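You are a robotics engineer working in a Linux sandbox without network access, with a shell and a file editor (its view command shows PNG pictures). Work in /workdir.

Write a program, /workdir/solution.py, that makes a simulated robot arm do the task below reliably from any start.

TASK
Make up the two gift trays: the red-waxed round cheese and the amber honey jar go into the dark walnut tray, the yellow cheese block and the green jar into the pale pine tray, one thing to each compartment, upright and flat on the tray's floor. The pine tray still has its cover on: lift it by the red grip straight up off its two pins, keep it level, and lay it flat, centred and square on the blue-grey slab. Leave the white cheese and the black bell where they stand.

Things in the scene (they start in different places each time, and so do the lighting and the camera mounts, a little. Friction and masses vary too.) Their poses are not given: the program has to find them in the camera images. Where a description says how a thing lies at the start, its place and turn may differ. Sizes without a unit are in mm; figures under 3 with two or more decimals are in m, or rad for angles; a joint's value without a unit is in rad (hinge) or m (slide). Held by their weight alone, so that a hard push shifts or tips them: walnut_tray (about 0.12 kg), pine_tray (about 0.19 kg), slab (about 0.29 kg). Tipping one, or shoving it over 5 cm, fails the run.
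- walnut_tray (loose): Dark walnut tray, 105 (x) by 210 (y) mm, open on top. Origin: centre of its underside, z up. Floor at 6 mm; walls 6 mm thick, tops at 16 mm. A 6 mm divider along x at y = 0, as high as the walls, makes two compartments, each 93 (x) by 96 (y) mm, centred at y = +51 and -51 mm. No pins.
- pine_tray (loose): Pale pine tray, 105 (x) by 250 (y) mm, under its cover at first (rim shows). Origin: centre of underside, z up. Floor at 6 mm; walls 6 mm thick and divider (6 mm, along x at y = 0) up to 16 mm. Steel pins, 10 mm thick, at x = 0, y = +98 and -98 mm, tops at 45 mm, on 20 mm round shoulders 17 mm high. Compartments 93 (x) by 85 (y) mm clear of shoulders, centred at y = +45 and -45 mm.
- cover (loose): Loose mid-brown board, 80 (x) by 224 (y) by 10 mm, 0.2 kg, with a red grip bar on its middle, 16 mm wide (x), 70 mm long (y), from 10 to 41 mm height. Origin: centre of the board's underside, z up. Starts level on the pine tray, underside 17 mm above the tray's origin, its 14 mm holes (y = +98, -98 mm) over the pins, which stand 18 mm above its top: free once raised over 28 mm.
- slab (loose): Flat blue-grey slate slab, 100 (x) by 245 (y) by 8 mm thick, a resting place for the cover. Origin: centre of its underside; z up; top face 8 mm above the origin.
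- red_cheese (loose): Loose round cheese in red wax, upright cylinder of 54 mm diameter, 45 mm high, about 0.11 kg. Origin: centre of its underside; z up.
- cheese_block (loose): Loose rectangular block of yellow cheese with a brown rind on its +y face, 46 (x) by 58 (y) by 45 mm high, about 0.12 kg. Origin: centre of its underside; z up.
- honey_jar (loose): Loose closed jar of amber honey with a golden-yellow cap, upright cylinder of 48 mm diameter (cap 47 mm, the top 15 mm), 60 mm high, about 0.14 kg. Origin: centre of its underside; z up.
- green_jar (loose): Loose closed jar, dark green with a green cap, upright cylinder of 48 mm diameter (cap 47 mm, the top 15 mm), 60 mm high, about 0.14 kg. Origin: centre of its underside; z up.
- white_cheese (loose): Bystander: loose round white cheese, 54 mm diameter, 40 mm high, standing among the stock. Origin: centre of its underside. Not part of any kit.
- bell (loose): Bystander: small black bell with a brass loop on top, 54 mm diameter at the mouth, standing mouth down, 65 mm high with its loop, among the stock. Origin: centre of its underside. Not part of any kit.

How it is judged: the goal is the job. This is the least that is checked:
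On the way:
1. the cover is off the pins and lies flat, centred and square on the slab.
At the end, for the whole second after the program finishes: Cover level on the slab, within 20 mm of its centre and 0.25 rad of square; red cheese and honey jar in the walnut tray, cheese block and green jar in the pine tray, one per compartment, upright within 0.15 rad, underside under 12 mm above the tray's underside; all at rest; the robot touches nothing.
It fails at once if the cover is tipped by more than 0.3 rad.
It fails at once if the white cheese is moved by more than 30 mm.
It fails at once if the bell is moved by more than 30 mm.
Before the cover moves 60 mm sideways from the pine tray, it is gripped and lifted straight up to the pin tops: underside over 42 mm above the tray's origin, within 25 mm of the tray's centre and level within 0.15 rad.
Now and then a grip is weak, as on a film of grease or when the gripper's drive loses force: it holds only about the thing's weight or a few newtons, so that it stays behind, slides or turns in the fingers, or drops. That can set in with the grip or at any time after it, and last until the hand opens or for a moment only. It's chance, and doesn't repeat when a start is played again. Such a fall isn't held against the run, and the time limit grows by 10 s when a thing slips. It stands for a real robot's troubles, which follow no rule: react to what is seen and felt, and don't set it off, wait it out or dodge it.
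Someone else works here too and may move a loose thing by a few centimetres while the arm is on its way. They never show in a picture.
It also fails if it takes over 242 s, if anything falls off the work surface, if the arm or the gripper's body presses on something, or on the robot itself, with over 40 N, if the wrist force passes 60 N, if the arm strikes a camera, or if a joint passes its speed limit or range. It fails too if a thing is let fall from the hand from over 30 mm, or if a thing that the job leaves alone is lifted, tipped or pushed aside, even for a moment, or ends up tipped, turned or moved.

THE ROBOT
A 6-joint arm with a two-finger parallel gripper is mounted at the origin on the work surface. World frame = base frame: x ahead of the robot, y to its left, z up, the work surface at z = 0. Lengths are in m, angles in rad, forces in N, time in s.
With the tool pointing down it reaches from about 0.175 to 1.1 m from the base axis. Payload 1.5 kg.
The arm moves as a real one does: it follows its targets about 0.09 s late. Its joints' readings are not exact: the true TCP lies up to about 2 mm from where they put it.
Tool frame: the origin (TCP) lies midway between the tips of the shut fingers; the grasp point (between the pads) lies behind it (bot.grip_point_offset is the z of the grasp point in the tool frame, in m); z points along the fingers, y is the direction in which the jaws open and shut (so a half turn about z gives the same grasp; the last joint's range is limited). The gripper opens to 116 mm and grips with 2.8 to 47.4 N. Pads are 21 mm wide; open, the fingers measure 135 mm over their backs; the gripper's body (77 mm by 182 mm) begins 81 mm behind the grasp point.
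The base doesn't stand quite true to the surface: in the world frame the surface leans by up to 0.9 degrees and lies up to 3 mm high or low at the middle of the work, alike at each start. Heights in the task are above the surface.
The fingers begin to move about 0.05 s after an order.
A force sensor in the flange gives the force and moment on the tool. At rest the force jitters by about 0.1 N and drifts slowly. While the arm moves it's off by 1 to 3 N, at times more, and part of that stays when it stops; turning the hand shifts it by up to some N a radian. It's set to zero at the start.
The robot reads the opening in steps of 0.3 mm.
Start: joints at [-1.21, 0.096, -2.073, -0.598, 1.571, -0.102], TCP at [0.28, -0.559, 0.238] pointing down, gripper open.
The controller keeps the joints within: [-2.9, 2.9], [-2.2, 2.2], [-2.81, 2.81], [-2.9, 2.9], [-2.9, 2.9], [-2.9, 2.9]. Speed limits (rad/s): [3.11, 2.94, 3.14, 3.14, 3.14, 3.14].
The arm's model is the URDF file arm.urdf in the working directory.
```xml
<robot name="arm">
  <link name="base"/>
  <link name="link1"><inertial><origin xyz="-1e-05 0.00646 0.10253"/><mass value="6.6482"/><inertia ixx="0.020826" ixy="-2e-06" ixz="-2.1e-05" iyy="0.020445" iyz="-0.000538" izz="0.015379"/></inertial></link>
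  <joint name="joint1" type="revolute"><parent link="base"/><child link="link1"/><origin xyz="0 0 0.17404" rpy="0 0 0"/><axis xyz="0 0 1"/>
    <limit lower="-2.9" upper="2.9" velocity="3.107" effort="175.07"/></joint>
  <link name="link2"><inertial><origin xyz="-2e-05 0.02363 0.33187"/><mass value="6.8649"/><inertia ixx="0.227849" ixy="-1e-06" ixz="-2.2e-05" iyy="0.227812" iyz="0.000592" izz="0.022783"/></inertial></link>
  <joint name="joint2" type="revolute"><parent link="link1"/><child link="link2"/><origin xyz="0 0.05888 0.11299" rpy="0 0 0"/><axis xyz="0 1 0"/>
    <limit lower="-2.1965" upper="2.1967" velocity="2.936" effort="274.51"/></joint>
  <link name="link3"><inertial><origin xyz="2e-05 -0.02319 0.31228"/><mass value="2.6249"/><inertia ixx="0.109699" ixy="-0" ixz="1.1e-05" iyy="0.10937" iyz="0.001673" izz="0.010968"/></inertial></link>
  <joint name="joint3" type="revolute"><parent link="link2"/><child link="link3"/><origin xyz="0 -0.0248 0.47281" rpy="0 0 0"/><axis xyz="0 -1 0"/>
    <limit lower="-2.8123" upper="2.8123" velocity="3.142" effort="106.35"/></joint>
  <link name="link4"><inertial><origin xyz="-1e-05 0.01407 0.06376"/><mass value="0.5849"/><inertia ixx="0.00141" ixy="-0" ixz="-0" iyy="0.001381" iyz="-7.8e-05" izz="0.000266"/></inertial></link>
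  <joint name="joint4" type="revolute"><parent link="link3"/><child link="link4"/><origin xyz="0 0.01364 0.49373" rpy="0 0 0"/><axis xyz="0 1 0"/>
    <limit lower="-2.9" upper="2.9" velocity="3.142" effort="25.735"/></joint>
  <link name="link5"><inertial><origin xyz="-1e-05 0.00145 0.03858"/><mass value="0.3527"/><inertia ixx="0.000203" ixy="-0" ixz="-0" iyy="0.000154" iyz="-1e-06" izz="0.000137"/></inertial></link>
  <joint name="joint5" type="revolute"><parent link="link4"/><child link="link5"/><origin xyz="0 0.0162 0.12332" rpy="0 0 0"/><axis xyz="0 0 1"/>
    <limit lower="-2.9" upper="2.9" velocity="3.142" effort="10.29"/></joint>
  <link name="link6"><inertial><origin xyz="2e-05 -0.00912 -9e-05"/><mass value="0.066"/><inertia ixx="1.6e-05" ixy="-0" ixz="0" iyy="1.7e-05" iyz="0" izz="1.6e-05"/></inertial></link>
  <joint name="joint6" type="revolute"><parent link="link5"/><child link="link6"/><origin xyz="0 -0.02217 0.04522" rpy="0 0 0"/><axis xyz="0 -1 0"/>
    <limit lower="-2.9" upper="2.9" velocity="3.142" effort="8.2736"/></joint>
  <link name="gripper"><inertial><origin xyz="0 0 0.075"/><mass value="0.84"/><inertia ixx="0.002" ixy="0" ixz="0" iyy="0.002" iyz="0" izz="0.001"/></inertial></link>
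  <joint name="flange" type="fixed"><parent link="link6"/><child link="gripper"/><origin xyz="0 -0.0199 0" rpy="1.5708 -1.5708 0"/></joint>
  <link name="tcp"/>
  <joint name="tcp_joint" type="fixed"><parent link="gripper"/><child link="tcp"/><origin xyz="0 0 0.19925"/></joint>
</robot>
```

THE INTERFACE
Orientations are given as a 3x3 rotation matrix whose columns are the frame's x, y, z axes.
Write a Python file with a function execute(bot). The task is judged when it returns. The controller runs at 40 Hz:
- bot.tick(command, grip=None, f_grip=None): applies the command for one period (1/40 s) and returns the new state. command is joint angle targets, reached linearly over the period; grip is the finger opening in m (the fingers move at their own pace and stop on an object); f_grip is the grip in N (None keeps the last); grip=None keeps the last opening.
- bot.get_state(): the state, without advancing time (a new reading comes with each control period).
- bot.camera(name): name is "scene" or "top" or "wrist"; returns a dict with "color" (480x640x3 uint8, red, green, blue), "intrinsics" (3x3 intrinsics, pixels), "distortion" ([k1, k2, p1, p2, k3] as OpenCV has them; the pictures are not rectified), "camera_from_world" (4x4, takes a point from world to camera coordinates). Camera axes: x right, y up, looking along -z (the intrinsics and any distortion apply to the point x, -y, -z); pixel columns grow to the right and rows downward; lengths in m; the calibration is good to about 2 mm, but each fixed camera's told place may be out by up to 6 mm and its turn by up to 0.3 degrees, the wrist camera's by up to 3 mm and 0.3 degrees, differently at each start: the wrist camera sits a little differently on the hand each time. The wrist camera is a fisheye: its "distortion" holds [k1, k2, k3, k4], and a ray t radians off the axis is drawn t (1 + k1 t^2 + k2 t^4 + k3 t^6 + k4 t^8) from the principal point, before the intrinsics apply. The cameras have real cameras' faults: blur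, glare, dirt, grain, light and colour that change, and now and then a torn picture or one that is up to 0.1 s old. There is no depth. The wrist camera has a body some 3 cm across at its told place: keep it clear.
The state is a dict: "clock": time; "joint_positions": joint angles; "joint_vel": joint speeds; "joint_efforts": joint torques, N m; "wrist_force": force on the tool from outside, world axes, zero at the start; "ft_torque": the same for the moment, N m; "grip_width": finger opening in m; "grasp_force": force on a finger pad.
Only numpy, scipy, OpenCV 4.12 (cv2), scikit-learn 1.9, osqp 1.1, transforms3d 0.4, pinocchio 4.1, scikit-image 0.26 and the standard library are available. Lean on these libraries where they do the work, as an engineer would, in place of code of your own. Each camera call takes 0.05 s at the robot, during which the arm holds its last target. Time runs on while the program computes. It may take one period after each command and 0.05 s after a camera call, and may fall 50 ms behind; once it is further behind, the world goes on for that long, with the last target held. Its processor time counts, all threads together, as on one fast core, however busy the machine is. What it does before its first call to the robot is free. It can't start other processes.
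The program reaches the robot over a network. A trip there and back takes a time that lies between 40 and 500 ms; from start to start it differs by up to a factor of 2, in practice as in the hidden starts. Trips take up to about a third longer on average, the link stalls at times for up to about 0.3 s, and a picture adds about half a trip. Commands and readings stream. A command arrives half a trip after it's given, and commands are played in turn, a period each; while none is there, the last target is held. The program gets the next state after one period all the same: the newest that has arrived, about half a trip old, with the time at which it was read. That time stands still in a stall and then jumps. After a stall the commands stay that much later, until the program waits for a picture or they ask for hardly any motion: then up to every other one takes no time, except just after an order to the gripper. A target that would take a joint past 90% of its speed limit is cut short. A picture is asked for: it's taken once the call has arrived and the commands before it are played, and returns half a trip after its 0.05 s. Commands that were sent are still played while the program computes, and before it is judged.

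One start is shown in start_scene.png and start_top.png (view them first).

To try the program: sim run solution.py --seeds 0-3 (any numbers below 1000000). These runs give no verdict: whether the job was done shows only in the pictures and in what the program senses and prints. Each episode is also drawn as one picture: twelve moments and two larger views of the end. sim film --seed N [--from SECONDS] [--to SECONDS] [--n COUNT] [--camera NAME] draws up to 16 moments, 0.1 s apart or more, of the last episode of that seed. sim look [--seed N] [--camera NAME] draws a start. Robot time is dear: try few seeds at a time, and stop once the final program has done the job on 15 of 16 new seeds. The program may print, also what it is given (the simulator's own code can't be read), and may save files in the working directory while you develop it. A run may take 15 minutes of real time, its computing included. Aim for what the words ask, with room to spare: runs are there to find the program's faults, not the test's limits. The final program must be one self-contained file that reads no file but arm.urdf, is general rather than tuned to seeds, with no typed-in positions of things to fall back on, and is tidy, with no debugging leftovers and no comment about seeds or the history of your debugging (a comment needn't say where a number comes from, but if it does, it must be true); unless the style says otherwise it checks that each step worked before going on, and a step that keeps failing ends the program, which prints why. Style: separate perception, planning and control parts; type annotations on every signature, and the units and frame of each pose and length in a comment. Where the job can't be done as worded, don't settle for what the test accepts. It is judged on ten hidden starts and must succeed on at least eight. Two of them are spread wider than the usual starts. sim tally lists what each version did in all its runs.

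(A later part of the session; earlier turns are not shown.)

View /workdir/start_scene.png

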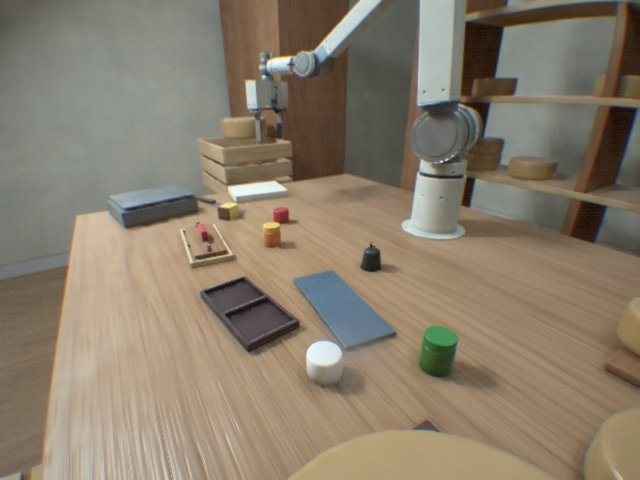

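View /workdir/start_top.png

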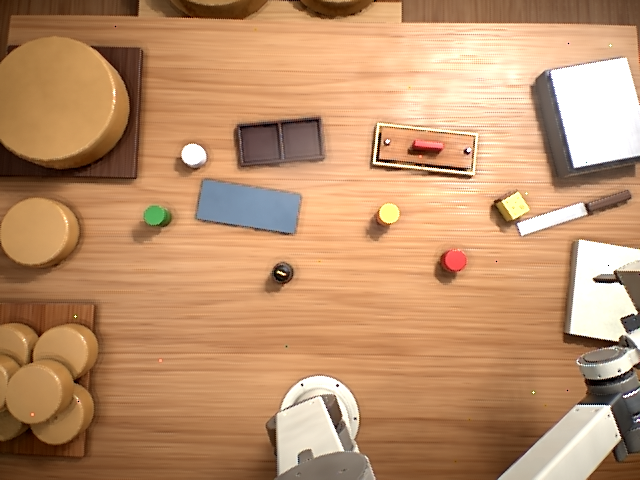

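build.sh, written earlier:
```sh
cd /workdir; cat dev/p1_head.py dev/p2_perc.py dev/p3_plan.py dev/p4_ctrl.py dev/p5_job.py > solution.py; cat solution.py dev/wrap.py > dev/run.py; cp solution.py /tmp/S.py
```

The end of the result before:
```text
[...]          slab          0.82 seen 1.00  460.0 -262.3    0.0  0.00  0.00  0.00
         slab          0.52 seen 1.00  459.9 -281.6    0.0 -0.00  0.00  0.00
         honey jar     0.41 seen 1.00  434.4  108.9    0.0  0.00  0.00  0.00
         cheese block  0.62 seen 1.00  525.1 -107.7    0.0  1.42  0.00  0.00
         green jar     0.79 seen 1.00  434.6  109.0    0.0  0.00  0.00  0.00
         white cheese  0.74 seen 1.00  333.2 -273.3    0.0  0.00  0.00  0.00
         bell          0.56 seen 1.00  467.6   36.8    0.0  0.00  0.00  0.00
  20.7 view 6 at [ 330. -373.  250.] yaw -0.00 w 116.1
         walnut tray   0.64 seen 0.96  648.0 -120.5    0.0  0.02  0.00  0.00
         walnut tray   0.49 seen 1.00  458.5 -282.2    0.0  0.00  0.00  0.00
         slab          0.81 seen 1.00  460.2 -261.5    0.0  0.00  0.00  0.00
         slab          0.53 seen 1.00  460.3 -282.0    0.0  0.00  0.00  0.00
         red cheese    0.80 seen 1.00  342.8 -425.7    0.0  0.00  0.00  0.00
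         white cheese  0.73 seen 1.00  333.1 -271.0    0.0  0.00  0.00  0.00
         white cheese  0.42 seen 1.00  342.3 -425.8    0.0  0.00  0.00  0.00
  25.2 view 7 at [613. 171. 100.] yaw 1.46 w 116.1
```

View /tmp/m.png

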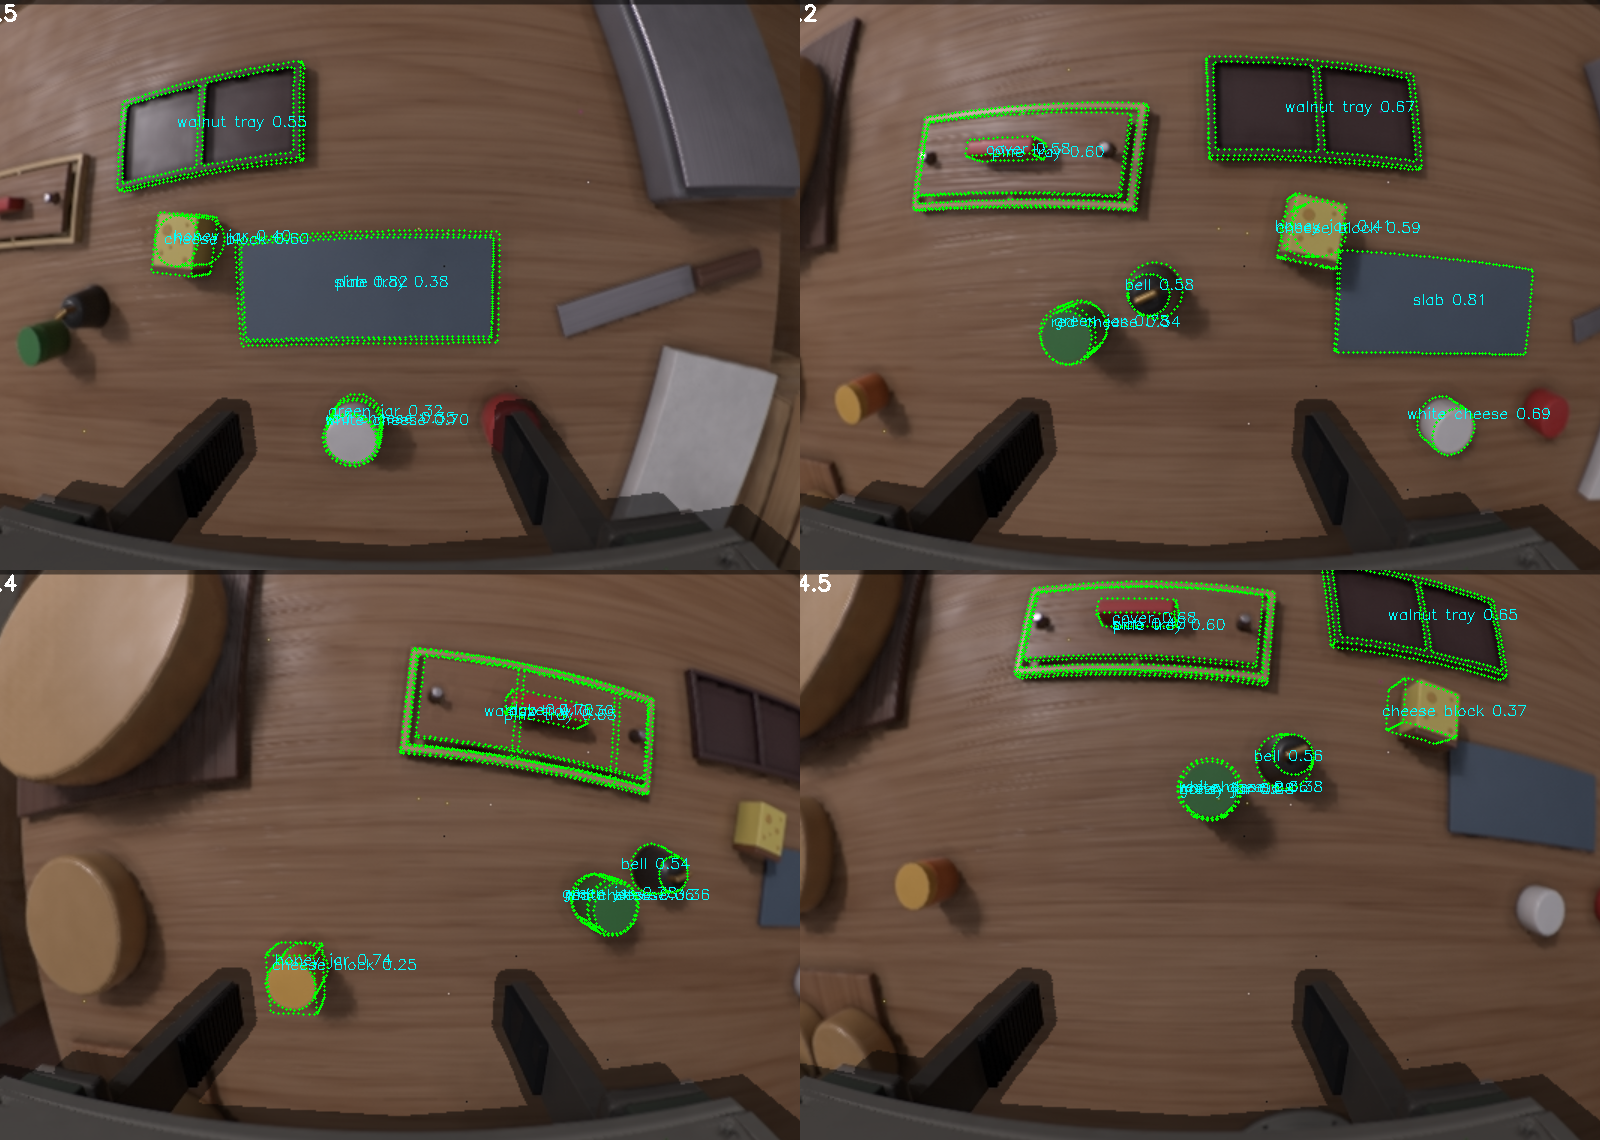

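```bash
cd /workdir && cat > dev/t2.py <<'E'
import sys,pickle,glob,numpy as np,cv2
sys.path[:0]=['dev','/tmp']
import S
N={t.name:t for t in S.THINGS}
for f in sorted(glob.glob('dev/rec/*.pkl')):
    R=pickle.load(open(f,'rb')); V=R['views']; mk=lambda d:S.View(d['picture'],d['camera'],d['tool'],d['opening'])
    for i,d in enumerate(V):
        if len(d['fits'])==1 and d['tool'][2,3]<0.04:
            th=N[d['fits'][0][0]]; p=d['fits'][0][1].copy(); p[2]=d['tool'][2,3]-th.grip_height; p[:2]=d['tool'][:2,3]; v=mk(d); out=''
            for zf in (0.0,0.003):
                m=S.refine([v],th,p,np.diag([.006,.006,zf,0,0,0])); it=np.linalg.inv(v.tool)@S.frame_of(m.pose); out+=f' | {m.score:.2f}:'
                for e in V[i+1:i+4]:
                    if abs(e['opening']-d['opening'])>0.004: break
                    w=mk(e); k=S.refine_in_hand(w,th,S.pose_of(w.tool@it)); now=np.linalg.inv(w.tool)@S.frame_of(k.pose)
                    out+=f' {(now[2,3]-it[2,3])*1000:5.1f}/{np.linalg.norm(np.cross(now[:3,2],it[:3,2])):.2f}/{k.score:.2f}'
            print(f[8:14],f'{th.name:12}',out)
E
OMP_NUM_THREADS=1 python3 dev/t2.py
```

```text
24674e cover         | 0.62:  -2.2/0.01/0.63  -1.2/0.00/0.47  -0.6/0.04/0.50 | 0.64:   0.2/0.01/0.65   2.2/0.02/0.46   2.5/0.04/0.49
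24674e cheese block  | 0.59:   0.2/0.00/0.60 | 0.59:   0.1/0.00/0.60
24b284 cover         | 0.66:   0.6/0.01/0.64  -2.0/0.01/0.62  -1.6/0.01/0.69 | 0.67:   2.0/0.01/0.64  -0.5/0.01/0.62  -0.8/0.02/0.69
24b284 red cheese    | 0.50:   0.6/0.00/0.51  -0.0/0.00/0.39 | 0.56:   2.2/0.00/0.60   0.5/0.00/0.58
24b284 cheese block  | 0.37:   2.5/0.00/0.45   3.8/0.00/0.52 | 0.37:   2.8/0.00/0.45   4.0/0.00/0.53
24b284 green jar     | 0.71:   0.2/0.00/0.71  -0.2/0.00/0.74 | 0.72:   0.0/0.00/0.72  -0.5/0.00/0.77
24b284 honey jar     | 0.56:   0.3/0.00/0.57  -0.5/0.00/0.76 | 0.57:  -0.3/0.00/0.57  -0.6/0.00/0.76
e839b9 cover         | 0.59:   0.0/0.03/0.63 | 0.60:   1.7/0.03/0.61
e839b9 cover         | 0.60:  -0.2/0.05/0.58 | 0.62:   5.0/0.03/0.59
e839b9 cover         | 0.60:   0.9/0.06/0.60 | 0.63:   5.1/0.04/0.61
e839b9 cover         | 0.59:   0.1/0.00/0.60 | 0.62:   5.0/0.03/0.61
e839b9 cover         | 0.60:   1.0/0.05/0.60  -2.9/0.01/0.49  -2.2/0.00/0.54 | 0.61:   3.2/0.03/0.61  -1.1/0.01/0.47   0.2/0.01/0.55
e839b9 cheese block  | 0.52:  -0.1/0.00/0.54  -0.2/0.00/0.54 | 0.53:  -0.2/0.00/0.54  -0.1/0.00/0.55
e839b9 red cheese    | 0.55:   0.6/0.00/0.55   0.4/0.00/0.49 | 0.62:   1.3/0.00/0.63   1.2/0.00/0.62
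e839b9 green jar     | 0.72:   0.2/0.00/0.72  -0.9/0.00/0.65 | 0.74:   0.1/0.00/0.74  -1.6/0.00/0.72
e839b9 honey jar     | 0.63:  -0.0/0.00/0.66  -0.0/0.00/0.66 | 0.64:  -0.0/0.00/0.66  -0.1/0.00/0.66
fb8ddb cover         | 0.60:  -0.7/0.00/0.59  -0.6/0.00/0.42   0.1/0.01/0.62 | 0.60:   0.1/0.00/0.59  -0.0/0.00/0.42   0.9/0.01/0.62
fb8ddb green jar     | 0.61:  -0.3/0.00/0.59   0.6/0.00/0.67 | 0.64:  -0.8/0.00/0.65   0.1/0.00/0.70
fb8ddb red cheese    | 0.45:   0.6/0.00/0.43  -0.6/0.00/0.42 | 0.55:   1.6/0.00/0.59   1.1/0.00/0.63
fb8ddb cheese block  | 0.29:   0.0/0.00/0.38   1.0/0.00/0.48 | 0.29:   0.2/0.00/0.38   0.5/0.00/0.49
fb8ddb honey jar     | 0.59:  19.0/0.00/0.45 | 0.61:  19.0/0.00/0.48
fb8ddb honey jar     | 0.60:   0.6/0.00/0.46  -0.0/0.00/0.68 | 0.61:   0.0/0.00/0.47  -0.4/0.00/0.70
```

```bash
cd /workdir && PYTHONPATH=dev python3 - <<'E'
from ed import *
sub(H,"(drum(0.054, 0.045),)","(drum(0.053, 0.044),)",
'''def along(''','''def arc(start: Pose, goal: Pose, count: int) -> Array:
    """Poses from start to goal on an arc about the base, so as never to cut in towards it."""
    ends = np.array([start, goal])
    radii = np.linspace(*np.hypot(ends[:, 0], ends[:, 1]), count)
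    bearings = np.linspace(*np.arctan2(ends[:, 1], ends[:, 0]), count)
    return np.c_[radii * np.cos(bearings), radii * np.sin(bearings),
                 np.linspace(start[2:], goal[2:], count)]


def along(''',
'''0.021, 0.010, 0.116
''','''0.021, 0.010, 0.116
WRIST_BACK = 0.241                     # from the finger tips to the wrist's centre
''')
sub(P,"FAIR_SCORE, GOOD_SCORE = 0.36, 0.45    # enough where a thing is expected, and anywhere",
'''POOR_SCORE = 0.25                      # enough for a thing that the fingers can feel
FAIR_SCORE = 0.36                      # enough where a thing is expected
GOOD_SCORE = 0.45                      # enough anywhere''')
sub(L,'''from the base


@dataclass''','''from the base
NEAREST_WRIST = 0.350                  # to the base axis; the elbow folds no further


@dataclass''')
between(L,"@dataclass(frozen=True)\nclass Grasp","def footprint",'''def pitched(hands: Array, pitch: float) -> Array:
    """Hand poses tipped about their own jaw axis, on top of any lean they have."""
    tipped = hands.copy()
    tipped[..., 4:] += pitch * np.stack([-np.sin(hands[..., 3]), np.cos(hands[..., 3])], -1)
    return tipped


def in_reach(hands: Array) -> Array:
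    """Whether hand poses keep the wrist far enough out from the base."""
    wrists = hands[..., :2] + WRIST_BACK * np.sin(hands[..., :3:-1]) * [1, -1]
    return np.linalg.norm(wrists, axis=-1) >= NEAREST_WRIST


@dataclass(frozen=True)
class Grasp:
    hand: Pose
    pitch: float                       # of the hand about its jaw axis, from the thing's own z
    width: float                       # of the thing between the pads
    opening: float                     # of the jaws on the way down
    clearance: float                   # between the fingers and everything else


def plan_grasp(scene: Scene, thing: Thing, near_yaw: float) -> Grasp:
    """The grasp from above that keeps the fingers clearest, and then turns the hand least.

    The hand comes straight down, unless the thing is so near the base that it has to be tipped.
    """
    pose, others = scene.poses[thing], obstacles(scene, thing)
    across_x, across_y = 2 * np.abs(thing.solids[0].bottom[:, :2]).max(axis=0)
    turns = ([(turn, across_x) for turn in np.linspace(0, np.pi, 18, endpoint=False)]
             if thing.is_round else [(np.pi / 2, across_x)] if thing is COVER
             else [(np.pi / 2, across_x), (0.0, across_y)])
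    pad = 0.015                        # from the finger tips to the middle of the contact
    contact = transform(frame_of(pose), np.array([[0.0, 0.0, thing.grip_height + pad]]))[0]
    grasps = []
    for turn, width in turns:
        upright = np.r_[contact, reachable_yaw(pose[3] + turn, np.pi, contact, near_yaw), pose[4:]]
        for pitch in (0.0, 0.15, -0.15, 0.3, -0.3, 0.45, -0.45):
            hand = pitched(upright, pitch)
            hand[:3] -= pad * frame_of(hand)[:3, 2]
            if in_reach(hand):
                grasps += [Grasp(hand, pitch, width, width + 2 * gap,
                                 finger_clearance(hand, width, gap, others))
                           for gap in (0.013, 0.009, 0.006)]
                break
    if not grasps:
        raise Failure(f"the {thing.name} is too near the base to be gripped")

    def merit(grasp: Grasp) -> float:
        room = min(grasp.clearance, 0.02) + 0.3 * (grasp.opening - grasp.width)
        return room - 0.002 * abs(grasp.hand[3] - near_yaw) - 0.02 * abs(grasp.pitch)

    return max(grasps, key=merit)


def finger_clearance(hand: Pose, width: float, gap: float, others: Sequence[Obstacle]) -> float:
    """Least room round the finger tips when they stand `gap` off each side of a thing."""
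    reach = width / 2 + gap + FINGER_THICKNESS
    corners = np.array(list(product(np.array([-1, 0, 1]) * PAD_WIDTH / 2,
                                    (-reach, -width / 2, width / 2, reach), [0.0])))
    points = transform(tool_frame(hand), corners)
    return min(float(np.maximum(other.distance(points), 2 * (points[:, 2] - other.top)).min())
               for other in others)


@dataclass(frozen=True)
class Load:
    """A thing in the hand."""
    thing: Thing
    pitch: float                       # of the hand when the thing is level
    width: float                       # finger opening on it
    in_tool: Frame                     # tool-from-thing, as gripped
    first_seen: Frame                  # the same as the camera had it then, its bias included
    slide: float = 0.0                 # down the pads since then
    swing: float = 0.0                 # rad turned in the pads since then

    @property
    def sag(self) -> float:
        """How much lower the thing's lowest point hangs than when it was gripped."""
        return self.slide + self.swing * self.thing.size[1] / 2


def plan_set_down(scene: Scene, load: Load, side: int, near_yaw: float) -> Pose:
    """The hand pose that rests a held thing in its place, with the jaws across the station."""
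    station = station_of(load.thing)
    pose = scene.poses[station]
    floor = SLAB.size[2] if station is SLAB else TRAY_FLOOR
    place = transform(frame_of(pose), np.array([[0.0, side * station.compartment_y, floor]]))[0]
    hand = pitched(make_pose(yaw=reachable_yaw(pose[3] + np.pi / 2, np.pi, place, near_yaw)),
                   load.pitch)
    hand[:3] = place - (tool_frame(hand) @ load.in_tool)[:3, 3]
    return hand


''')
between(L,"def plan_route","def is_bare_below",'''def plan_route(scene: Scene, load: Load, start: Pose, goal: Pose) -> Route:
    """A low, level route for a held thing from above one hand pose to above another.

    It bends round other things where it can, so that a dropped thing lands on the bare bench.
    """
    share = np.linspace(0, 1, 41)[:, None]
    line = pitched(arc(start, goal, len(share)) * [1, 1, 0, 1, 0, 0], load.pitch)
    chord = goal[:2] - start[:2]
    length = np.linalg.norm(chord)
    aside = make_pose(-chord[1], chord[0]) / max(length, 1e-6) * min(length, 0.36)
    bends = np.array(list(product(np.linspace(-1, 1, 9), repeat=2)))
    weights = 3 * share * (1 - share) * np.hstack([1 - share, share])
    routes = line + (bends @ weights.T)[..., None] * aside

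    steps = np.linalg.norm(np.gradient(routes[..., :2], axis=1), axis=2)
    centres, radius = footprint(load.thing, routes)
    outside = np.any((centres < WORK_AREA[0] + radius) | (centres > WORK_AREA[1] - radius), (2, 3))
    prices = 1.0 + 30.0 * outside + 1000.0 * ~in_reach(routes)
    heights = np.full(len(routes), LOWEST_CARRY)
    for other in obstacles(scene, load.thing):
        gaps = other.distance(centres).min(axis=2) - radius
        prices += (gaps < 0.005) * (10.0 if other.top > 0.03 else 2.0)
        passed = gaps.min(axis=1) < 0.012
        heights = np.maximum(heights, passed * (other.top + CARRY_MARGIN))
    costs = (steps * prices).sum(axis=1) + 5.0 * heights
    best = np.argmin(costs)
    height = heights[best] + load.thing.grip_height + load.sag
    return Route(routes[best] + make_pose(z=height), float(costs[best]))


def plan_viewpoint(scene: Scene, load: Load, start: Pose, rest: Pose) -> Pose:
    """Where to stop and look at the station: from overhead the cover would hide the slab."""
    if load.thing is not COVER:
        return rest
    aside = make_pose(*0.125 * tool_frame(rest)[:3, 1])
    return min((rest + aside, rest - aside),
               key=lambda hand: plan_route(scene, load, start, hand).cost
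               + plan_route(scene, load, hand, rest).cost + 1000.0 * (not in_reach(hand)))


''')
sub(C,"FIRM_GRIP = 28.0","FIRM_GRIP = 22.0","SOFT_GRIP = 8.0 ","SOFT_GRIP = 6.0 ",
"self.model.upperPositionLimit - 0.03","self.model.upperPositionLimit - 0.01",
"self.order_grip(opening, FIRM_GRIP)\n        if not","self.order_grip(opening, SOFT_GRIP)\n        if not",
'''        self.hold(0.15)
        return abs(self.opening - width) < 0.005 and self.state["grasp_force"] > 0.5 * FIRM_GRIP
''','''        self.hold(0.15)
        return abs(self.opening - width) < 0.005 and self.grips_firmly
''','''self.state["grasp_force"] > 0.7 * FIRM_GRIP
                      or self.opening < width - 0.008, 2.0)''','''self.grips_firmly or self.opening < width - 0.008, 2.0)''',
'''    def tool(self''','''    @property
    def grips_firmly(self) -> bool:
        return self.state["grasp_force"] > 0.65 * FIRM_GRIP

    def tool(self''',
'''    def move_to_height(''','''    def travel(self, goal: Pose) -> None:
        """Take the empty hand to a pose, round the base."""
        count = 3 + int(np.linalg.norm((goal - self.hand) * [1, 1, 1, 0.1, 0.1, 0.1]) / 0.01)
        self.follow(arc(self.hand, goal, count), FREE_SPEED)

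    def move_to_height(''')
between(J,"TRIAL_LIFT =","class Job",'''TRIAL_LIFT = 0.015                     # keeps the cover on its pins
MOST_SLIDE, MOST_SWING = 0.007, 0.10   # in the fingers, before a grip counts as slipping
TRIES = 5


''')
between(J,"    def look_from","    def align_camera",'''    def look_from(self, x: float, y: float, height: float, yaw: float) -> View:
        """Take the empty hand as nearly over a place as it can go, and take a picture."""
        if self.arm.hand[2] < HOVER - 0.001:
            self.arm.move_to_height(HOVER, CARRY_SPEED)
        outward = max(1.0, NEAREST_WRIST / np.hypot(x, y))
        self.arm.travel(make_pose(x * outward, y * outward, height, yaw))
        return self.arm.look()

    def sweep(self, ahead: float) -> Iterator[View]:
        """Pictures from a row of places across the work area, `ahead` (0 to 1) of its near edge."""
        low, high = WORK_AREA
        shares = np.linspace(0.2, 0.8, 4)
        self.arm.order_grip(0.0, SOFT_GRIP)  # shut fingers hide the least
        for share in shares if self.arm.hand[1] < 0 else shares[::-1]:
            yield self.look_from(*(low + [ahead, share] * (high - low)), SURVEY_HEIGHT, 0.0)

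    def survey(self) -> None:
        """Sweep over the work area until every thing has been seen."""
        sightings = []
        for ahead in (0.32, 0.18, 0.5):
            for view, thing in ((view, thing) for view in self.sweep(ahead) for thing in THINGS):
                guess = make_pose(*view.eye[:2], COVER_SEAT if thing is COVER else 0.0)
                sightings += [(thing, match)
                              for match in search(view, thing, guess, 0.27, np.pi / 2, 2)]
            self.scene.assign(sightings)
            missing = [thing.name for thing in THINGS if thing not in self.scene.poses]
            if not missing:
                return
        raise Failure("not found: " + ", ".join(missing))

''')
sub(H,"Callable, Iterable, Sequence","Callable, Iterable, Iterator, Sequence")
sub(J,'''        place, seen_at = self.scene.poses[COVER][:2], []
''','''        place, seen_at = self.scene.poses[COVER][:2], []
        self.arm.order_grip(0.06, SOFT_GRIP)
''')
between(J,"        grasp = plan_grasp(self.scene, thing, self.arm.hand[3])\n        for _ in range(4)","        place = self.scene.poses[thing][:2]\n        yaw = reachable_yaw(np.arctan2",'''        grasp = plan_grasp(self.scene, thing, self.arm.hand[3])
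        for _ in range(4):
            self.arm.order_grip(grasp.opening, SOFT_GRIP)
            view = self.look_from(*grasp.hand[:2], HOVER, grasp.hand[3])
            if not (self.scene.track(view, thing)
                    or self.scene.track(view := self.arm.look(), thing)):
                break
            self.scene.track_nearby(view, [thing])
            aim, grasp = grasp.hand, plan_grasp(self.scene, thing, self.arm.hand[3])
            if np.linalg.norm(grasp.hand[:2] - aim[:2]) < 0.012:
                return grasp
        self.dropped.add(thing)
        raise Setback("not seen where it was")

    def find_dropped(self, thing: Thing) -> None:
        """Search widely for a thing, then measure it from two sides in case it leans."""
        self.arm.order_grip(FULL_OPENING, SOFT_GRIP)
        view = self.look_from(*self.scene.poses[thing][:2], SURVEY_HEIGHT - 0.05, self.arm.hand[3])
        if not self.scene.track(view, thing, reach=0.2):
            for view in self.sweep(0.32):
                if self.scene.track(view, thing, 0.27, around=view.eye[:2]):
                    break
            else:
                raise Setback("not seen standing anywhere")
            self.arm.order_grip(FULL_OPENING, SOFT_GRIP)
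''')
sub(J,"np.pi / 2, np.pi, place, yaw)\n        views","np.pi / 2, np.pi, place,\n                            self.arm.hand[3])\n        views",
"        self.scene.track(views[1], thing, least=FAIR_SCORE - 0.06)\n","        self.scene.track(views[1], thing)\n")
sub(P,'''least_seen: float = 0.25) -> bool:
        """Find a thing within `reach` of its last place and note where it is now."""
        guess = self.poses[thing] * [1, 1, 0, 1, 0, 0]
''','''least_seen: float = 0.25, around: Array | None = None) -> bool:
        """Find a thing within `reach` of its last place, or of `around`, and note where it is."""
        guess = make_pose(*(self.poses[thing][:2] if around is None else around),
                          yaw=self.poses[thing][3])
''')
between(J,"    def pick(","def execute",'''    def pick(self, thing: Thing, grasp: Grasp) -> Load:
        """Grip a thing, lift it a little and see that it has come along."""
        arm = self.arm
        if grasp.clearance < 0.002:
            raise Setback("no room for the fingers")
        arm.open_to(grasp.opening)
        back = frame_of(grasp.hand)[:3, 2]
        arm.move(grasp.hand + make_pose(*back * (HOVER - grasp.hand[2]) / back[2]), FREE_SPEED)
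        arm.move(grasp.hand, CLOSE_SPEED)
        if not arm.close_on(grasp.width):
            arm.open_to(grasp.opening)
            raise Setback("the fingers got no firm grip")

        width, view = arm.opening, arm.look()
        in_tool = np.linalg.inv(tool_frame(grasp.hand)) @ frame_of(self.scene.poses[thing])
        seen = refine([view], thing, pose_of(view.tool @ in_tool), np.diag([0.006] * 2 + [0] * 4))
        load = Load(thing, grasp.pitch, width, in_tool,
                    np.linalg.inv(view.tool) @ frame_of(seen.pose))

        arm.move_to_height(grasp.hand[2] + TRIAL_LIFT, CLOSE_SPEED)
        load, _ = self.check(load)
        if load.slide > MOST_SLIDE or load.swing > MOST_SWING or not arm.grips_firmly:
            self.set_down(load, grasp.hand[2])
            raise Setback("slipped as it was lifted")
        return load

    def is_gone(self, load: Load) -> bool:
        """Whether the fingers have closed on the place where their load was."""
        return self.arm.opening < load.width - 0.004

    def lose(self, load: Load) -> Setback:
        """Note that a load has fallen somewhere below the hand, and open the empty fingers."""
        self.scene.poses[load.thing] = pose_of(tool_frame(self.arm.hand) @ load.in_tool)
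        self.scene.poses[load.thing] *= [1, 1, 0, 1, 0, 0]
        self.dropped.add(load.thing)
        self.arm.open_to(load.width + 0.016)
        return Setback("slipped out of the grip")

    def check(self, load: Load) -> tuple[Load, View]:
        """See how a load has shifted in the fingers. The view comes back with it left out."""
        for _ in range(2):
            view = self.arm.look()
            if self.is_gone(load):
                raise self.lose(load)
            match = refine_in_hand(view, load.thing, pose_of(view.tool @ load.first_seen))
            if match.score > POOR_SCORE:
                now = np.linalg.inv(view.tool) @ frame_of(match.pose)
                swing = np.linalg.norm(np.cross(now[:3, 2], load.first_seen[:3, 2]))
                slide = max(0.0, now[2, 3] - load.first_seen[2, 3])
                load = replace(load, slide=slide, swing=float(swing))
                break
        else:  # still felt, but not as it was gripped: allow for its hanging low
            load = replace(load, slide=max(load.slide, 2 * MOST_SLIDE))
        return load, view.without({load.thing: match.pose}, margin=6)

    def carry(self, load: Load, goal: Pose) -> tuple[Load, View]:
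        """Carry a load to above a hand pose and look at it there, stopping if the grip changes."""
        arm = self.arm
        while True:
            was_firm = arm.grips_firmly

            def alarm() -> bool:
                return self.is_gone(load) or (was_firm and not arm.grips_firmly)

            route = plan_route(self.scene, load, arm.hand, goal).hands
            arrived = (arm.move(route[0], CLOSE_SPEED, alarm)
                       and arm.follow(route, CARRY_SPEED, alarm))
            load, view = self.check(load)
            if arrived:
                return load, view
            if not arm.grips_firmly and is_bare_below(self.scene, load.thing, arm.hand):
                self.set_down(load, load.thing.grip_height)
                raise Setback("the grip went weak, so it was put down")

    def set_down(self, load: Load, rest: float) -> None:
        """Lower a load by feel to where the hand is about `rest` high, let go and rise clear."""
        arm, thing = self.arm, load.thing
        # Had the load fallen, the shut fingers would strike its top: stop above that and feel.
        above_top = rest + thing.size[2] - thing.grip_height + 0.008
        arm.move_to_height(min(arm.hand[2], max(above_top, rest + load.sag + 0.006)), CLOSE_SPEED)
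        arm.settle()
        if self.is_gone(load) or not arm.move_to_height(
                min(arm.hand[2], rest + load.sag + 0.006), CLOSE_SPEED, lambda: self.is_gone(load)):
            raise self.lose(load)
        arm.order_grip(0.0, SOFT_GRIP)
        if not arm.touch_down(rest - 0.005):
            self.report(f"{thing.name}: no support felt at the height where it should rest")
        pose = pose_of(tool_frame(arm.hand) @ load.in_tool) * [1, 1, 0, 1, 0, 0]
        self.scene.poses[thing] = pose + make_pose(z=self.scene.rest_height(thing, pose))
        arm.open_to(load.width + 0.016)
        arm.move_to_height(max(HOVER, arm.hand[2]), CARRY_SPEED)

    def place(self, load: Load, side: int) -> None:
        """Carry a load to its station, aim afresh from there, and set it down."""
        arm, scene, station = self.arm, self.scene, station_of(load.thing)
        rest = plan_set_down(scene, load, side, arm.hand[3])
        for _ in range(3):
            load, view = self.carry(load, plan_viewpoint(scene, load, arm.hand, rest))
            if not scene.track(view, station):
                self.report(f"the {station.name} is not seen where it was")
                continue
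            scene.track_nearby(view, [load.thing, station])
            aim, rest = rest, plan_set_down(scene, load, side, arm.hand[3])
            if np.linalg.norm(rest[:2] - aim[:2]) < 0.015 or station is SLAB:
                break
        if np.linalg.norm(rest[:2] - arm.hand[:2]) > 0.015:
            load, _ = self.carry(load, rest)
        arm.move(rest + make_pose(z=arm.hand[2] - rest[2]), CLOSE_SPEED)
        self.set_down(load, rest[2])


''')
sub(P,"def without(self, poses: dict[Thing, Pose]) -> View:","def without(self, poses: dict[Thing, Pose], margin: int) -> View:","view.hide(solid, frame_of(pose), 2)","view.hide(solid, frame_of(pose), margin)","view.without({COVER: self.poses[COVER]})","view.without({COVER: self.poses[COVER]}, margin=2)")
E
sh dev/build.sh && sim run dev/run.py --seeds 3-6
```

```text
seed 3: ran (127.5 s, 9.38 s of it while the program computed)
  peaks (forces smoothed over 0.04 s; joint_speed as a share of its limit): {'wrist_N': 12.73, 'joint_speed': 0.6}; upsets: ['slab was moved 25 mm at 3.8 s']
  printed:
    rec dev/rec/52ac9b.pkl
      38.8 s  the cover is in place
      56.5 s  cheese block: no support felt at the height where it should rest
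      58.5 s  the cheese block is in place
      74.1 s  the green jar is in place
      92.2 s  the honey jar is in place
     101.2 s  red cheese: slipped as it was lifted
     118.3 s  the red cheese is in place
     125.2 s  both trays are made up
seed 4: ran (132.16 s, 8.52 s of it while the program computed)
  peaks (forces smoothed over 0.04 s; joint_speed as a share of its limit): {'wrist_N': 13.01, 'joint_speed': 0.6}
  printed:
    rec dev/rec/b6a41b.pkl
      42.4 s  the cover is in place
      62.4 s  the green jar is in place
      80.9 s  the red cheese is in place
     101.7 s  the cheese block is in place
     122.5 s  the honey jar is in place
     129.7 s  both trays are made up
seed 5: ran (132.2 s, 10.46 s of it while the program computed)
  peaks (forces smoothed over 0.04 s; joint_speed as a share of its limit): {'wrist_N': 14.03, 'joint_speed': 0.6}
  printed:
    rec dev/rec/9b5385.pkl
      43.4 s  the cover is in place
      61.6 s  the red cheese is in place
      78.2 s  the honey jar is in place
      95.5 s  the green jar is in place
     105.8 s  cheese block: slipped as it was lifted
     122.9 s  the cheese block is in place
     129.8 s  both trays are made up
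seed 6: ran (149.51 s, 14.22 s of it while the program computed)
  peaks (forces smoothed over 0.04 s; joint_speed as a share of its limit): {'wrist_N': 12.61, 'joint_speed': 0.6}
  printed:
    rec dev/rec/fb3f8d.pkl
      51.2 s  the cover is in place
      68.5 s  the red cheese is in place
      84.3 s  the honey jar is in place
     102.5 s  the green jar is in place
     113.7 s  cheese block: slipped as it was lifted
     123.8 s  cheese block: slipped as it was lifted
     140.3 s  the cheese block is in place
     147.2 s  both trays are made up
seed 3 drawn, picture: /workdir/pics/film_18_3.png
seed 4 drawn, picture: /workdir/pics/film_18_4.png
seed 5 drawn, picture: /workdir/pics/film_18_5.png
seed 6 drawn, picture: /workdir/pics/film_18_6.png
4 run
```

```bash
cd /workdir && for h in 52ac9b b6a41b 9b5385 fb3f8d; do grep -E "check|touch|##|pick" dev/rec/$h.log | sed 's/shift.*//' ; echo; done;  sed -n '1,/pick cover/p' dev/rec/fb3f8d.log | awk '/view/ || $(NF-8)>0.42'; grep -A12 "pick cheese block" dev/rec/fb3f8d.log | head -40
```

```text
  20.1 pick cover open 42 clr 40.0
  24.3 check slide 0.0 swing 0.001 F 22.0 
  29.7 check slide 0.0 swing 0.006 F 22.0 
  32.3 check slide 0.0 swing 0.009 F 22.0 
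  36.6 touch True at [ 461. -264.] contact-nominal -0.9 end -5.0 F 4.5
  38.3 ## the cover is in place
  40.5 pick cheese block open 84 clr 20.2
  45.0 check slide 0.1 swing 0.000 F 22.0 
  49.7 check slide 0.0 swing 0.000 F 22.0 
  56.5 touch False at [616. 215.] contact-nominal 5.0 end -5.0 F 2.4
  56.5 ## cheese block: no support felt at the height where it should rest
  58.1 ## the cheese block is in place
  60.5 pick green jar open 74 clr 28.1
  64.8 check slide 0.9 swing 0.000 F 22.0 
  67.5 check slide 0.0 swing 0.000 F 22.0 
  71.9 touch True at [607. 126.] contact-nominal -0.0 end -4.0 F 5.9
  73.5 ## the green jar is in place
  76.2 pick honey jar open 74 clr 181.3
  80.5 check slide 0.1 swing 0.000 F 22.0 
  87.0 check slide 0.0 swing 0.000 F 22.0 
  90.0 touch True at [650. -69.] contact-nominal -0.3 end -4.5 F 4.8
  91.6 ## the honey jar is in place
  94.6 pick red cheese open 79 clr 34.9
  98.9 check slide 17.1 swing 0.000 F 8.8 
 100.0 touch True at [ 344. -427.] contact-nominal 15.7 end 11.0 F 4.2
 101.2 ## red cheese: slipped as it was lifted
 101.5 pick red cheese open 79 clr 33.4
 105.9 check slide 1.7 swing 0.000 F 22.0 
 110.5 check slide 1.0 swing 0.000 F 22.0 
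 116.0 touch True at [ 653. -171.] contact-nominal -0.7 end -5.0 F 3.4
 117.8 ## the red cheese is in place
 124.7 ## both trays are made up

  22.2 pick cover open 42 clr 40.0
  27.3 check slide 0.3 swing 0.050 F 21.9 
  31.1 check slide 3.0 swing 0.006 F 21.9 
  33.8 check slide 5.0 swing 0.004 F 21.9 
  39.9 touch True at [637. 264.] contact-nominal -1.1 end -5.1 F 6.3
  41.7 ## the cover is in place
  44.2 pick green jar open 74 clr 65.5
  49.3 check slide 0.5 swing 0.000 F 22.0 
  54.2 check slide 0.9 swing 0.000 F 22.0 
  59.8 touch True at [693.  14.] contact-nominal -0.8 end -5.1 F 4.5
  61.6 ## the green jar is in place
  64.4 pick red cheese open 79 clr 58.0
  69.3 check slide 2.0 swing 0.000 F 22.0 
  73.2 check slide 1.2 swing 0.000 F 22.0 
  78.2 touch True at [ 557. -390.] contact-nominal 5.7 end -3.3 F 7.0
  80.1 ## the red cheese is in place
  82.6 pick cheese block open 72 clr 60.0
  87.8 check slide 5.0 swing 0.000 F 22.0 
  92.3 check slide 5.0 swing 0.000 F 22.0 
  99.0 touch True at [684. -76.] contact-nominal 1.7 end -4.0 F 4.4
 100.9 ## the cheese block is in place
 104.0 pick honey jar open 74 clr 145.9
 109.0 check slide 0.0 swing 0.000 F 22.0 
 114.6 check slide 0.0 swing 0.000 F 22.0 
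 120.0 touch True at [ 570. -289.] contact-nominal -0.6 end -5.0 F 4.0
 121.8 ## the honey jar is in place
 129.0 ## both trays are made up

  23.2 pick cover open 42 clr 40.0
  28.4 check slide 1.5 swing 0.006 F 21.9 
  32.5 check slide 2.0 swing 0.013 F 21.9 
  35.3 check slide 1.0 swing 0.012 F 21.9 
  40.9 touch True at [626. 109.] contact-nominal -0.7 end -5.2 F 5.3
  42.6 ## the cover is in place
  45.1 pick red cheese open 79 clr 86.2
  50.0 check slide 0.8 swing 0.000 F 22.0 
  53.5 check slide 0.9 swing 0.000 F 22.0 
  59.1 touch True at [503. 345.] contact-nominal 2.3 end -3.8 F 8.9
  60.9 ## the red cheese is in place
  63.4 pick honey jar open 74 clr 22.3
  68.5 check slide 0.4 swing 0.000 F 21.2 
  71.0 check slide 0.0 swing 0.000 F 21.2 
  75.7 touch True at [496. 243.] contact-nominal -0.2 end -5.0 F 6.7
  77.5 ## the honey jar is in place
  80.4 pick green jar open 74 clr 20.8
  85.2 check slide 0.8 swing 0.000 F 22.0 
  87.9 check slide 0.0 swing 0.000 F 22.0 
  93.0 touch True at [ 590. -126.] contact-nominal -0.9 end -5.0 F 6.0
  94.8 ## the green jar is in place
  97.5 pick cheese block open 72 clr 117.6
 102.3 check slide 15.0 swing 0.000 F 3.3 
 104.5 touch True at [ 407. -379.] contact-nominal 14.9 end 9.5 F 7.2
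 105.8 ## cheese block: slipped as it was lifted
 106.2 pick cheese block open 72 clr 118.2
 111.0 check slide 0.5 swing 0.000 F 22.0 
 114.3 check slide 0.4 swing 0.000 F 22.0 
 120.4 touch True at [ 578. -215.] contact-nominal -0.3 end -5.1 F 3.4
 122.1 ## the cheese block is in place
 129.1 ## both trays are made up

  33.0 pick cover open 42 clr 40.0
  37.4 check slide 0.0 swing 0.009 F 22.0 
  42.2 check slide 0.0 swing 0.017 F 22.0 
  44.7 check slide 0.0 swing 0.030 F 22.0 
  49.0 touch True at [639. -19.] contact-nominal -0.9 end -5.2 F 6.0
  50.7 ## the cover is in place
  52.9 pick red cheese open 79 clr 28.5
  57.3 check slide 0.9 swing 0.000 F 22.0 
  62.1 check slide 1.6 swing 0.000 F 22.0 
  66.3 touch True at [609. 341.] contact-nominal -0.6 end -4.9 F 3.6
  68.0 ## the red cheese is in place
  70.3 pick honey jar open 74 clr 50.4
  74.6 check slide 0.6 swing 0.000 F 21.7 
  77.1 check slide 0.0 swing 0.000 F 21.7 
  82.1 touch True at [605. 240.] contact-nominal 0.1 end -4.5 F 5.4
  83.7 ## the honey jar is in place
  86.2 pick green jar open 74 clr 111.7
  90.8 check slide 0.6 swing 0.000 F 22.0 
  95.3 check slide 0.0 swing 0.000 F 22.0 
 100.2 touch True at [ 581. -408.] contact-nominal -0.7 end -4.8 F 4.6
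 102.0 ## the green jar is in place
 104.3 pick cheese block open 72 clr 64.6
 109.8 check slide 14.0 swing 0.000 F 22.0 
 112.4 touch True at [ 369. -241.] contact-nominal -0.1 end -3.8 F 6.0
 113.7 ## cheese block: slipped as it was lifted
 114.1 pick cheese block open 72 clr 63.7
 119.8 check slide 14.0 swing 0.000 F 21.9 
 122.4 touch True at [ 370. -241.] contact-nominal -0.6 end -4.5 F 4.7
 123.8 ## cheese block: slipped as it was lifted
 124.1 pick cheese block open 72 clr 61.1
 129.0 check slide 0.0 swing 0.000 F 22.0 
 132.0 check slide 0.1 swing 0.000 F 22.0 
 138.2 touch True at [ 585. -319.] contact-nominal -0.6 end -4.9 F 6.0
 139.8 ## the cheese block is in place
 146.7 ## both trays are made up

   1.4 view 0 at [ 408. -372.  250.] yaw -0.00 w 0.6
         pine tray     0.62 seen 1.00  582.5 -362.0    0.0 -0.05  0.00  0.00
         cover         0.58 seen 1.00  582.4 -362.3   17.0 -0.06  0.00  0.00
         red cheese    0.71 seen 1.00  527.2 -170.6    0.0  0.00  0.00  0.00
         cheese block  0.53 seen 1.00  361.4 -245.0    0.0 -0.72  0.00  0.00
         white cheese  0.68 seen 1.00  441.8 -354.7    0.0  0.00  0.00  0.00
   4.9 view 1 at [ 408. -123.  250.] yaw 0.00 w 0.6
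         pine tray     0.55 seen 1.00  582.6 -364.6    0.0 -0.05  0.00  0.00
         slab          0.75 seen 1.00  638.7  -18.2    0.0  0.11  0.00  0.00
         slab          0.44 seen 1.00  636.8    0.8    0.0  0.10  0.00  0.00
         cover         0.53 seen 1.00  583.0 -364.7   17.0 -0.04  0.00  0.00
         red cheese    0.76 seen 1.00  527.0 -173.7    0.0  0.00  0.00  0.00
         cheese block  0.51 seen 1.00  361.7 -248.4    0.0 -0.71  0.00  0.00
         green jar     0.60 seen 1.00  424.0   18.5    0.0  0.00  0.00  0.00
         white cheese  0.67 seen 1.00  441.4 -357.8    0.0  0.00  0.00  0.00
   8.3 view 2 at [408. 124. 250.] yaw -0.00 w 0.6
         walnut tray   0.47 seen 1.00  605.8  290.6    0.0 -0.04  0.00  0.00
         slab          0.78 seen 1.00  639.6  -19.5    0.0  0.11  0.00  0.00
         slab          0.46 seen 1.00  642.0  -38.3    0.0  0.11  0.00  0.00
         red cheese    0.49 seen 1.00  526.9 -170.9    0.0  0.00  0.00  0.00
         honey jar     0.53 seen 1.00  452.7  202.0    0.0  0.00  0.00  0.00
         green jar     0.73 seen 1.00  424.7   15.3    0.0  0.00  0.00  0.00
  11.8 view 3 at [408. 372. 250.] yaw 0.00 w 0.6
         walnut tray   0.50 seen 1.00  606.5  289.6    0.0 -0.04  0.00  0.00
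         honey jar     0.69 seen 1.00  453.4  199.3    0.0  0.00  0.00  0.00
  14.5 view 4 at [317. 372. 251.] yaw -0.00 w 0.6
         walnut tray   0.50 seen 1.00  606.8  290.1    0.0 -0.04  0.00  0.00
         honey jar     0.70 seen 1.00  454.6  199.4    0.0  0.00  0.00  0.00
         bell          0.49 seen 1.00  441.5  360.5    0.0  0.00  0.00  0.00
  17.9 view 5 at [326. 128. 250.] yaw 0.00 w 0.6
         walnut tray   0.47 seen 1.00  605.9  290.5    0.0 -0.04  0.00  0.00
         slab          0.77 seen 0.83  639.8  -19.4    0.0  0.10  0.00  0.00
         honey jar     0.71 seen 1.00  452.9  201.4    0.0  0.00  0.00  0.00
         green jar     0.74 seen 1.00  425.5   14.9    0.0  0.00  0.00  0.00
  21.1 view 6 at [ 326. -127.  250.] yaw 0.00 w 0.6
         pine tray     0.46 seen 1.00  582.8 -363.7    0.0 -0.05  0.00  0.00
         slab          0.77 seen 0.82  638.1  -18.2    0.0  0.11  0.00  0.00
         cover         0.51 seen 1.00  582.2 -364.3   17.0 -0.05  0.00  0.00
         red cheese    0.71 seen 1.00  527.3 -173.3    0.0  0.00  0.00  0.00
         cheese block  0.57 seen 1.00  366.0 -243.0    0.0 -0.72  0.00  0.00
         green jar     0.65 seen 1.00  424.9   18.1    0.0  0.00  0.00  0.00
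         white cheese  0.65 seen 1.00  441.8 -357.7    0.0  0.00  0.00  0.00
  24.3 view 7 at [ 317. -372.  250.] yaw -0.00 w 0.6
         pine tray     0.53 seen 1.00  582.6 -361.6    0.0 -0.05  0.00  0.00
         cover         0.57 seen 1.00  582.3 -361.0   17.0 -0.05  0.00  0.00
         red cheese    0.71 seen 1.00  528.0 -170.2    0.0  0.00  0.00  0.00
         honey jar     0.45 seen 1.00  439.1 -356.0    0.0  0.00  0.00  0.00
         white cheese  0.75 seen 1.00  441.7 -354.5    0.0  0.00  0.00  0.00
  27.9 view 8 at [ 583. -362.   99.] yaw 1.51 w 60.1
         cover         0.56 seen 0.86  583.5 -363.4   17.0 -0.06  0.00  0.00
  31.9 view 9 at [ 583. -363.  100.] yaw -1.63 w 60.1
         cover         0.54 seen 0.90  583.9 -362.9   17.0 -0.06  0.00  0.00
  33.0 view 10 at [ 583. -363.  100.] yaw -1.63 w 41.9
         cover         0.55 seen 0.82  583.7 -363.7   17.0 -0.05  0.00  0.00
         white cheese  0.54 seen 1.00  441.7 -354.7    0.0  0.00  0.00  0.00
         pine tray     0.53 seen 0.67  583.9 -362.8    0.0 -0.05  0.00  0.00
 104.3 pick cheese block open 72 clr 64.6
 107.4 view 32 at [ 369. -241.   20.] yaw -2.28 w 45.9
         cheese block  0.23 seen 0.71  369.8 -240.8   -0.1 -0.70 -0.00 -0.00
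 108.9 view 33 at [ 370. -242.   36.] yaw -2.28 w 45.9
         cheese block  0.22 seen 0.71  370.1 -241.2   16.1 -0.70 -0.00 -0.00
         cheese block  0.15 seen 0.73  370.1 -241.2    3.1 -0.70 -0.00 -0.00
         cheese block  0.04 seen 0.76  370.1 -241.2   -1.1 -0.70 -0.00 -0.00
 109.8 view 34 at [ 370. -241.   35.] yaw -2.27 w 45.9
         cheese block  0.24 seen 0.71  370.0 -240.5   15.4 -0.70 -0.00 -0.00
         cheese block  0.14 seen 0.73  370.0 -240.5    2.9 -0.70 -0.00 -0.00
         cheese block  0.07 seen 0.76  370.0 -240.5  -12.1 -0.70 -0.00 -0.00
 109.8 check slide 14.0 swing 0.000 F 22.0 shift [0.2 0.2 0. ]
 112.4 touch True at [ 369. -241.] contact-nominal -0.1 end -3.8 F 6.0
--
 114.1 pick cheese block open 72 clr 63.7
 117.5 view 36 at [ 369. -241.   20.] yaw -2.30 w 45.9
         cheese block  0.29 seen 0.71  365.8 -246.7   -0.1 -0.73  0.00  0.00
 118.9 view 37 at [ 370. -242.   36.] yaw -2.30 w 45.9
         cheese block  0.20 seen 0.73  366.3 -247.3   16.8 -0.73 -0.00 -0.00
         cheese block  0.11 seen 0.76  366.3 -247.3   10.9 -0.73 -0.00 -0.00
         cheese block  0.09 seen 0.78  366.3 -247.3   -1.8 -0.73 -0.00 -0.00
 119.8 view 38 at [ 370. -241.   35.] yaw -2.30 w 45.9
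         cheese block  0.21 seen 0.73  365.9 -246.8   14.5 -0.73  0.00 -0.00
         cheese block  0.08 seen 0.76  365.9 -246.8    9.9 -0.73  0.00 -0.00
         cheese block  0.03 seen 0.78  365.9 -246.8   -7.2 -0.73  0.00 -0.00
 119.8 check slide 14.0 swing 0.000 F 21.9 shift [0.2 0.2 0. ]
 122.4 touch True at [ 370. -241.] contact-nominal -0.6 end -4.5 F 4.7
--
 124.1 pick cheese block open 72 clr 61.1
 127.5 view 40 at [ 367. -246.   20.] yaw -2.28 w 45.9
         cheese block  0.27 seen 0.71  366.8 -246.7   -0.1 -0.71  0.00  0.00
 129.0 view 41 at [ 367. -247.   36.] yaw -2.28 w 45.9
         cheese block  0.27 seen 0.71  367.5 -247.3   16.1 -0.71 -0.00 -0.00
         cheese block  0.11 seen 0.73  367.5 -247.3    9.3 -0.71 -0.00 -0.00
         cheese block  0.06 seen 0.76  367.5 -247.3   -1.1 -0.71 -0.00 -0.00
 129.0 check slide 0.0 swing 0.000 F 22.0 shift [0.2 0.2 0. ]
 132.0 view 42 at [ 585. -318.   85.] yaw -1.63 w 45.9
         cheese block  0.51 seen 0.71  585.8 -318.4   64.7 -0.06  0.00  0.00
         cheese block  0.27 seen 0.73  585.8 -318.4   59.7 -0.06  0.00  0.00
         cheese block  0.05 seen 0.76  585.8 -318.4   35.7 -0.06  0.00  0.00
awk: cmd. line:1: (FILENAME=- FNR=164) fatal: attempt to access field -1
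```

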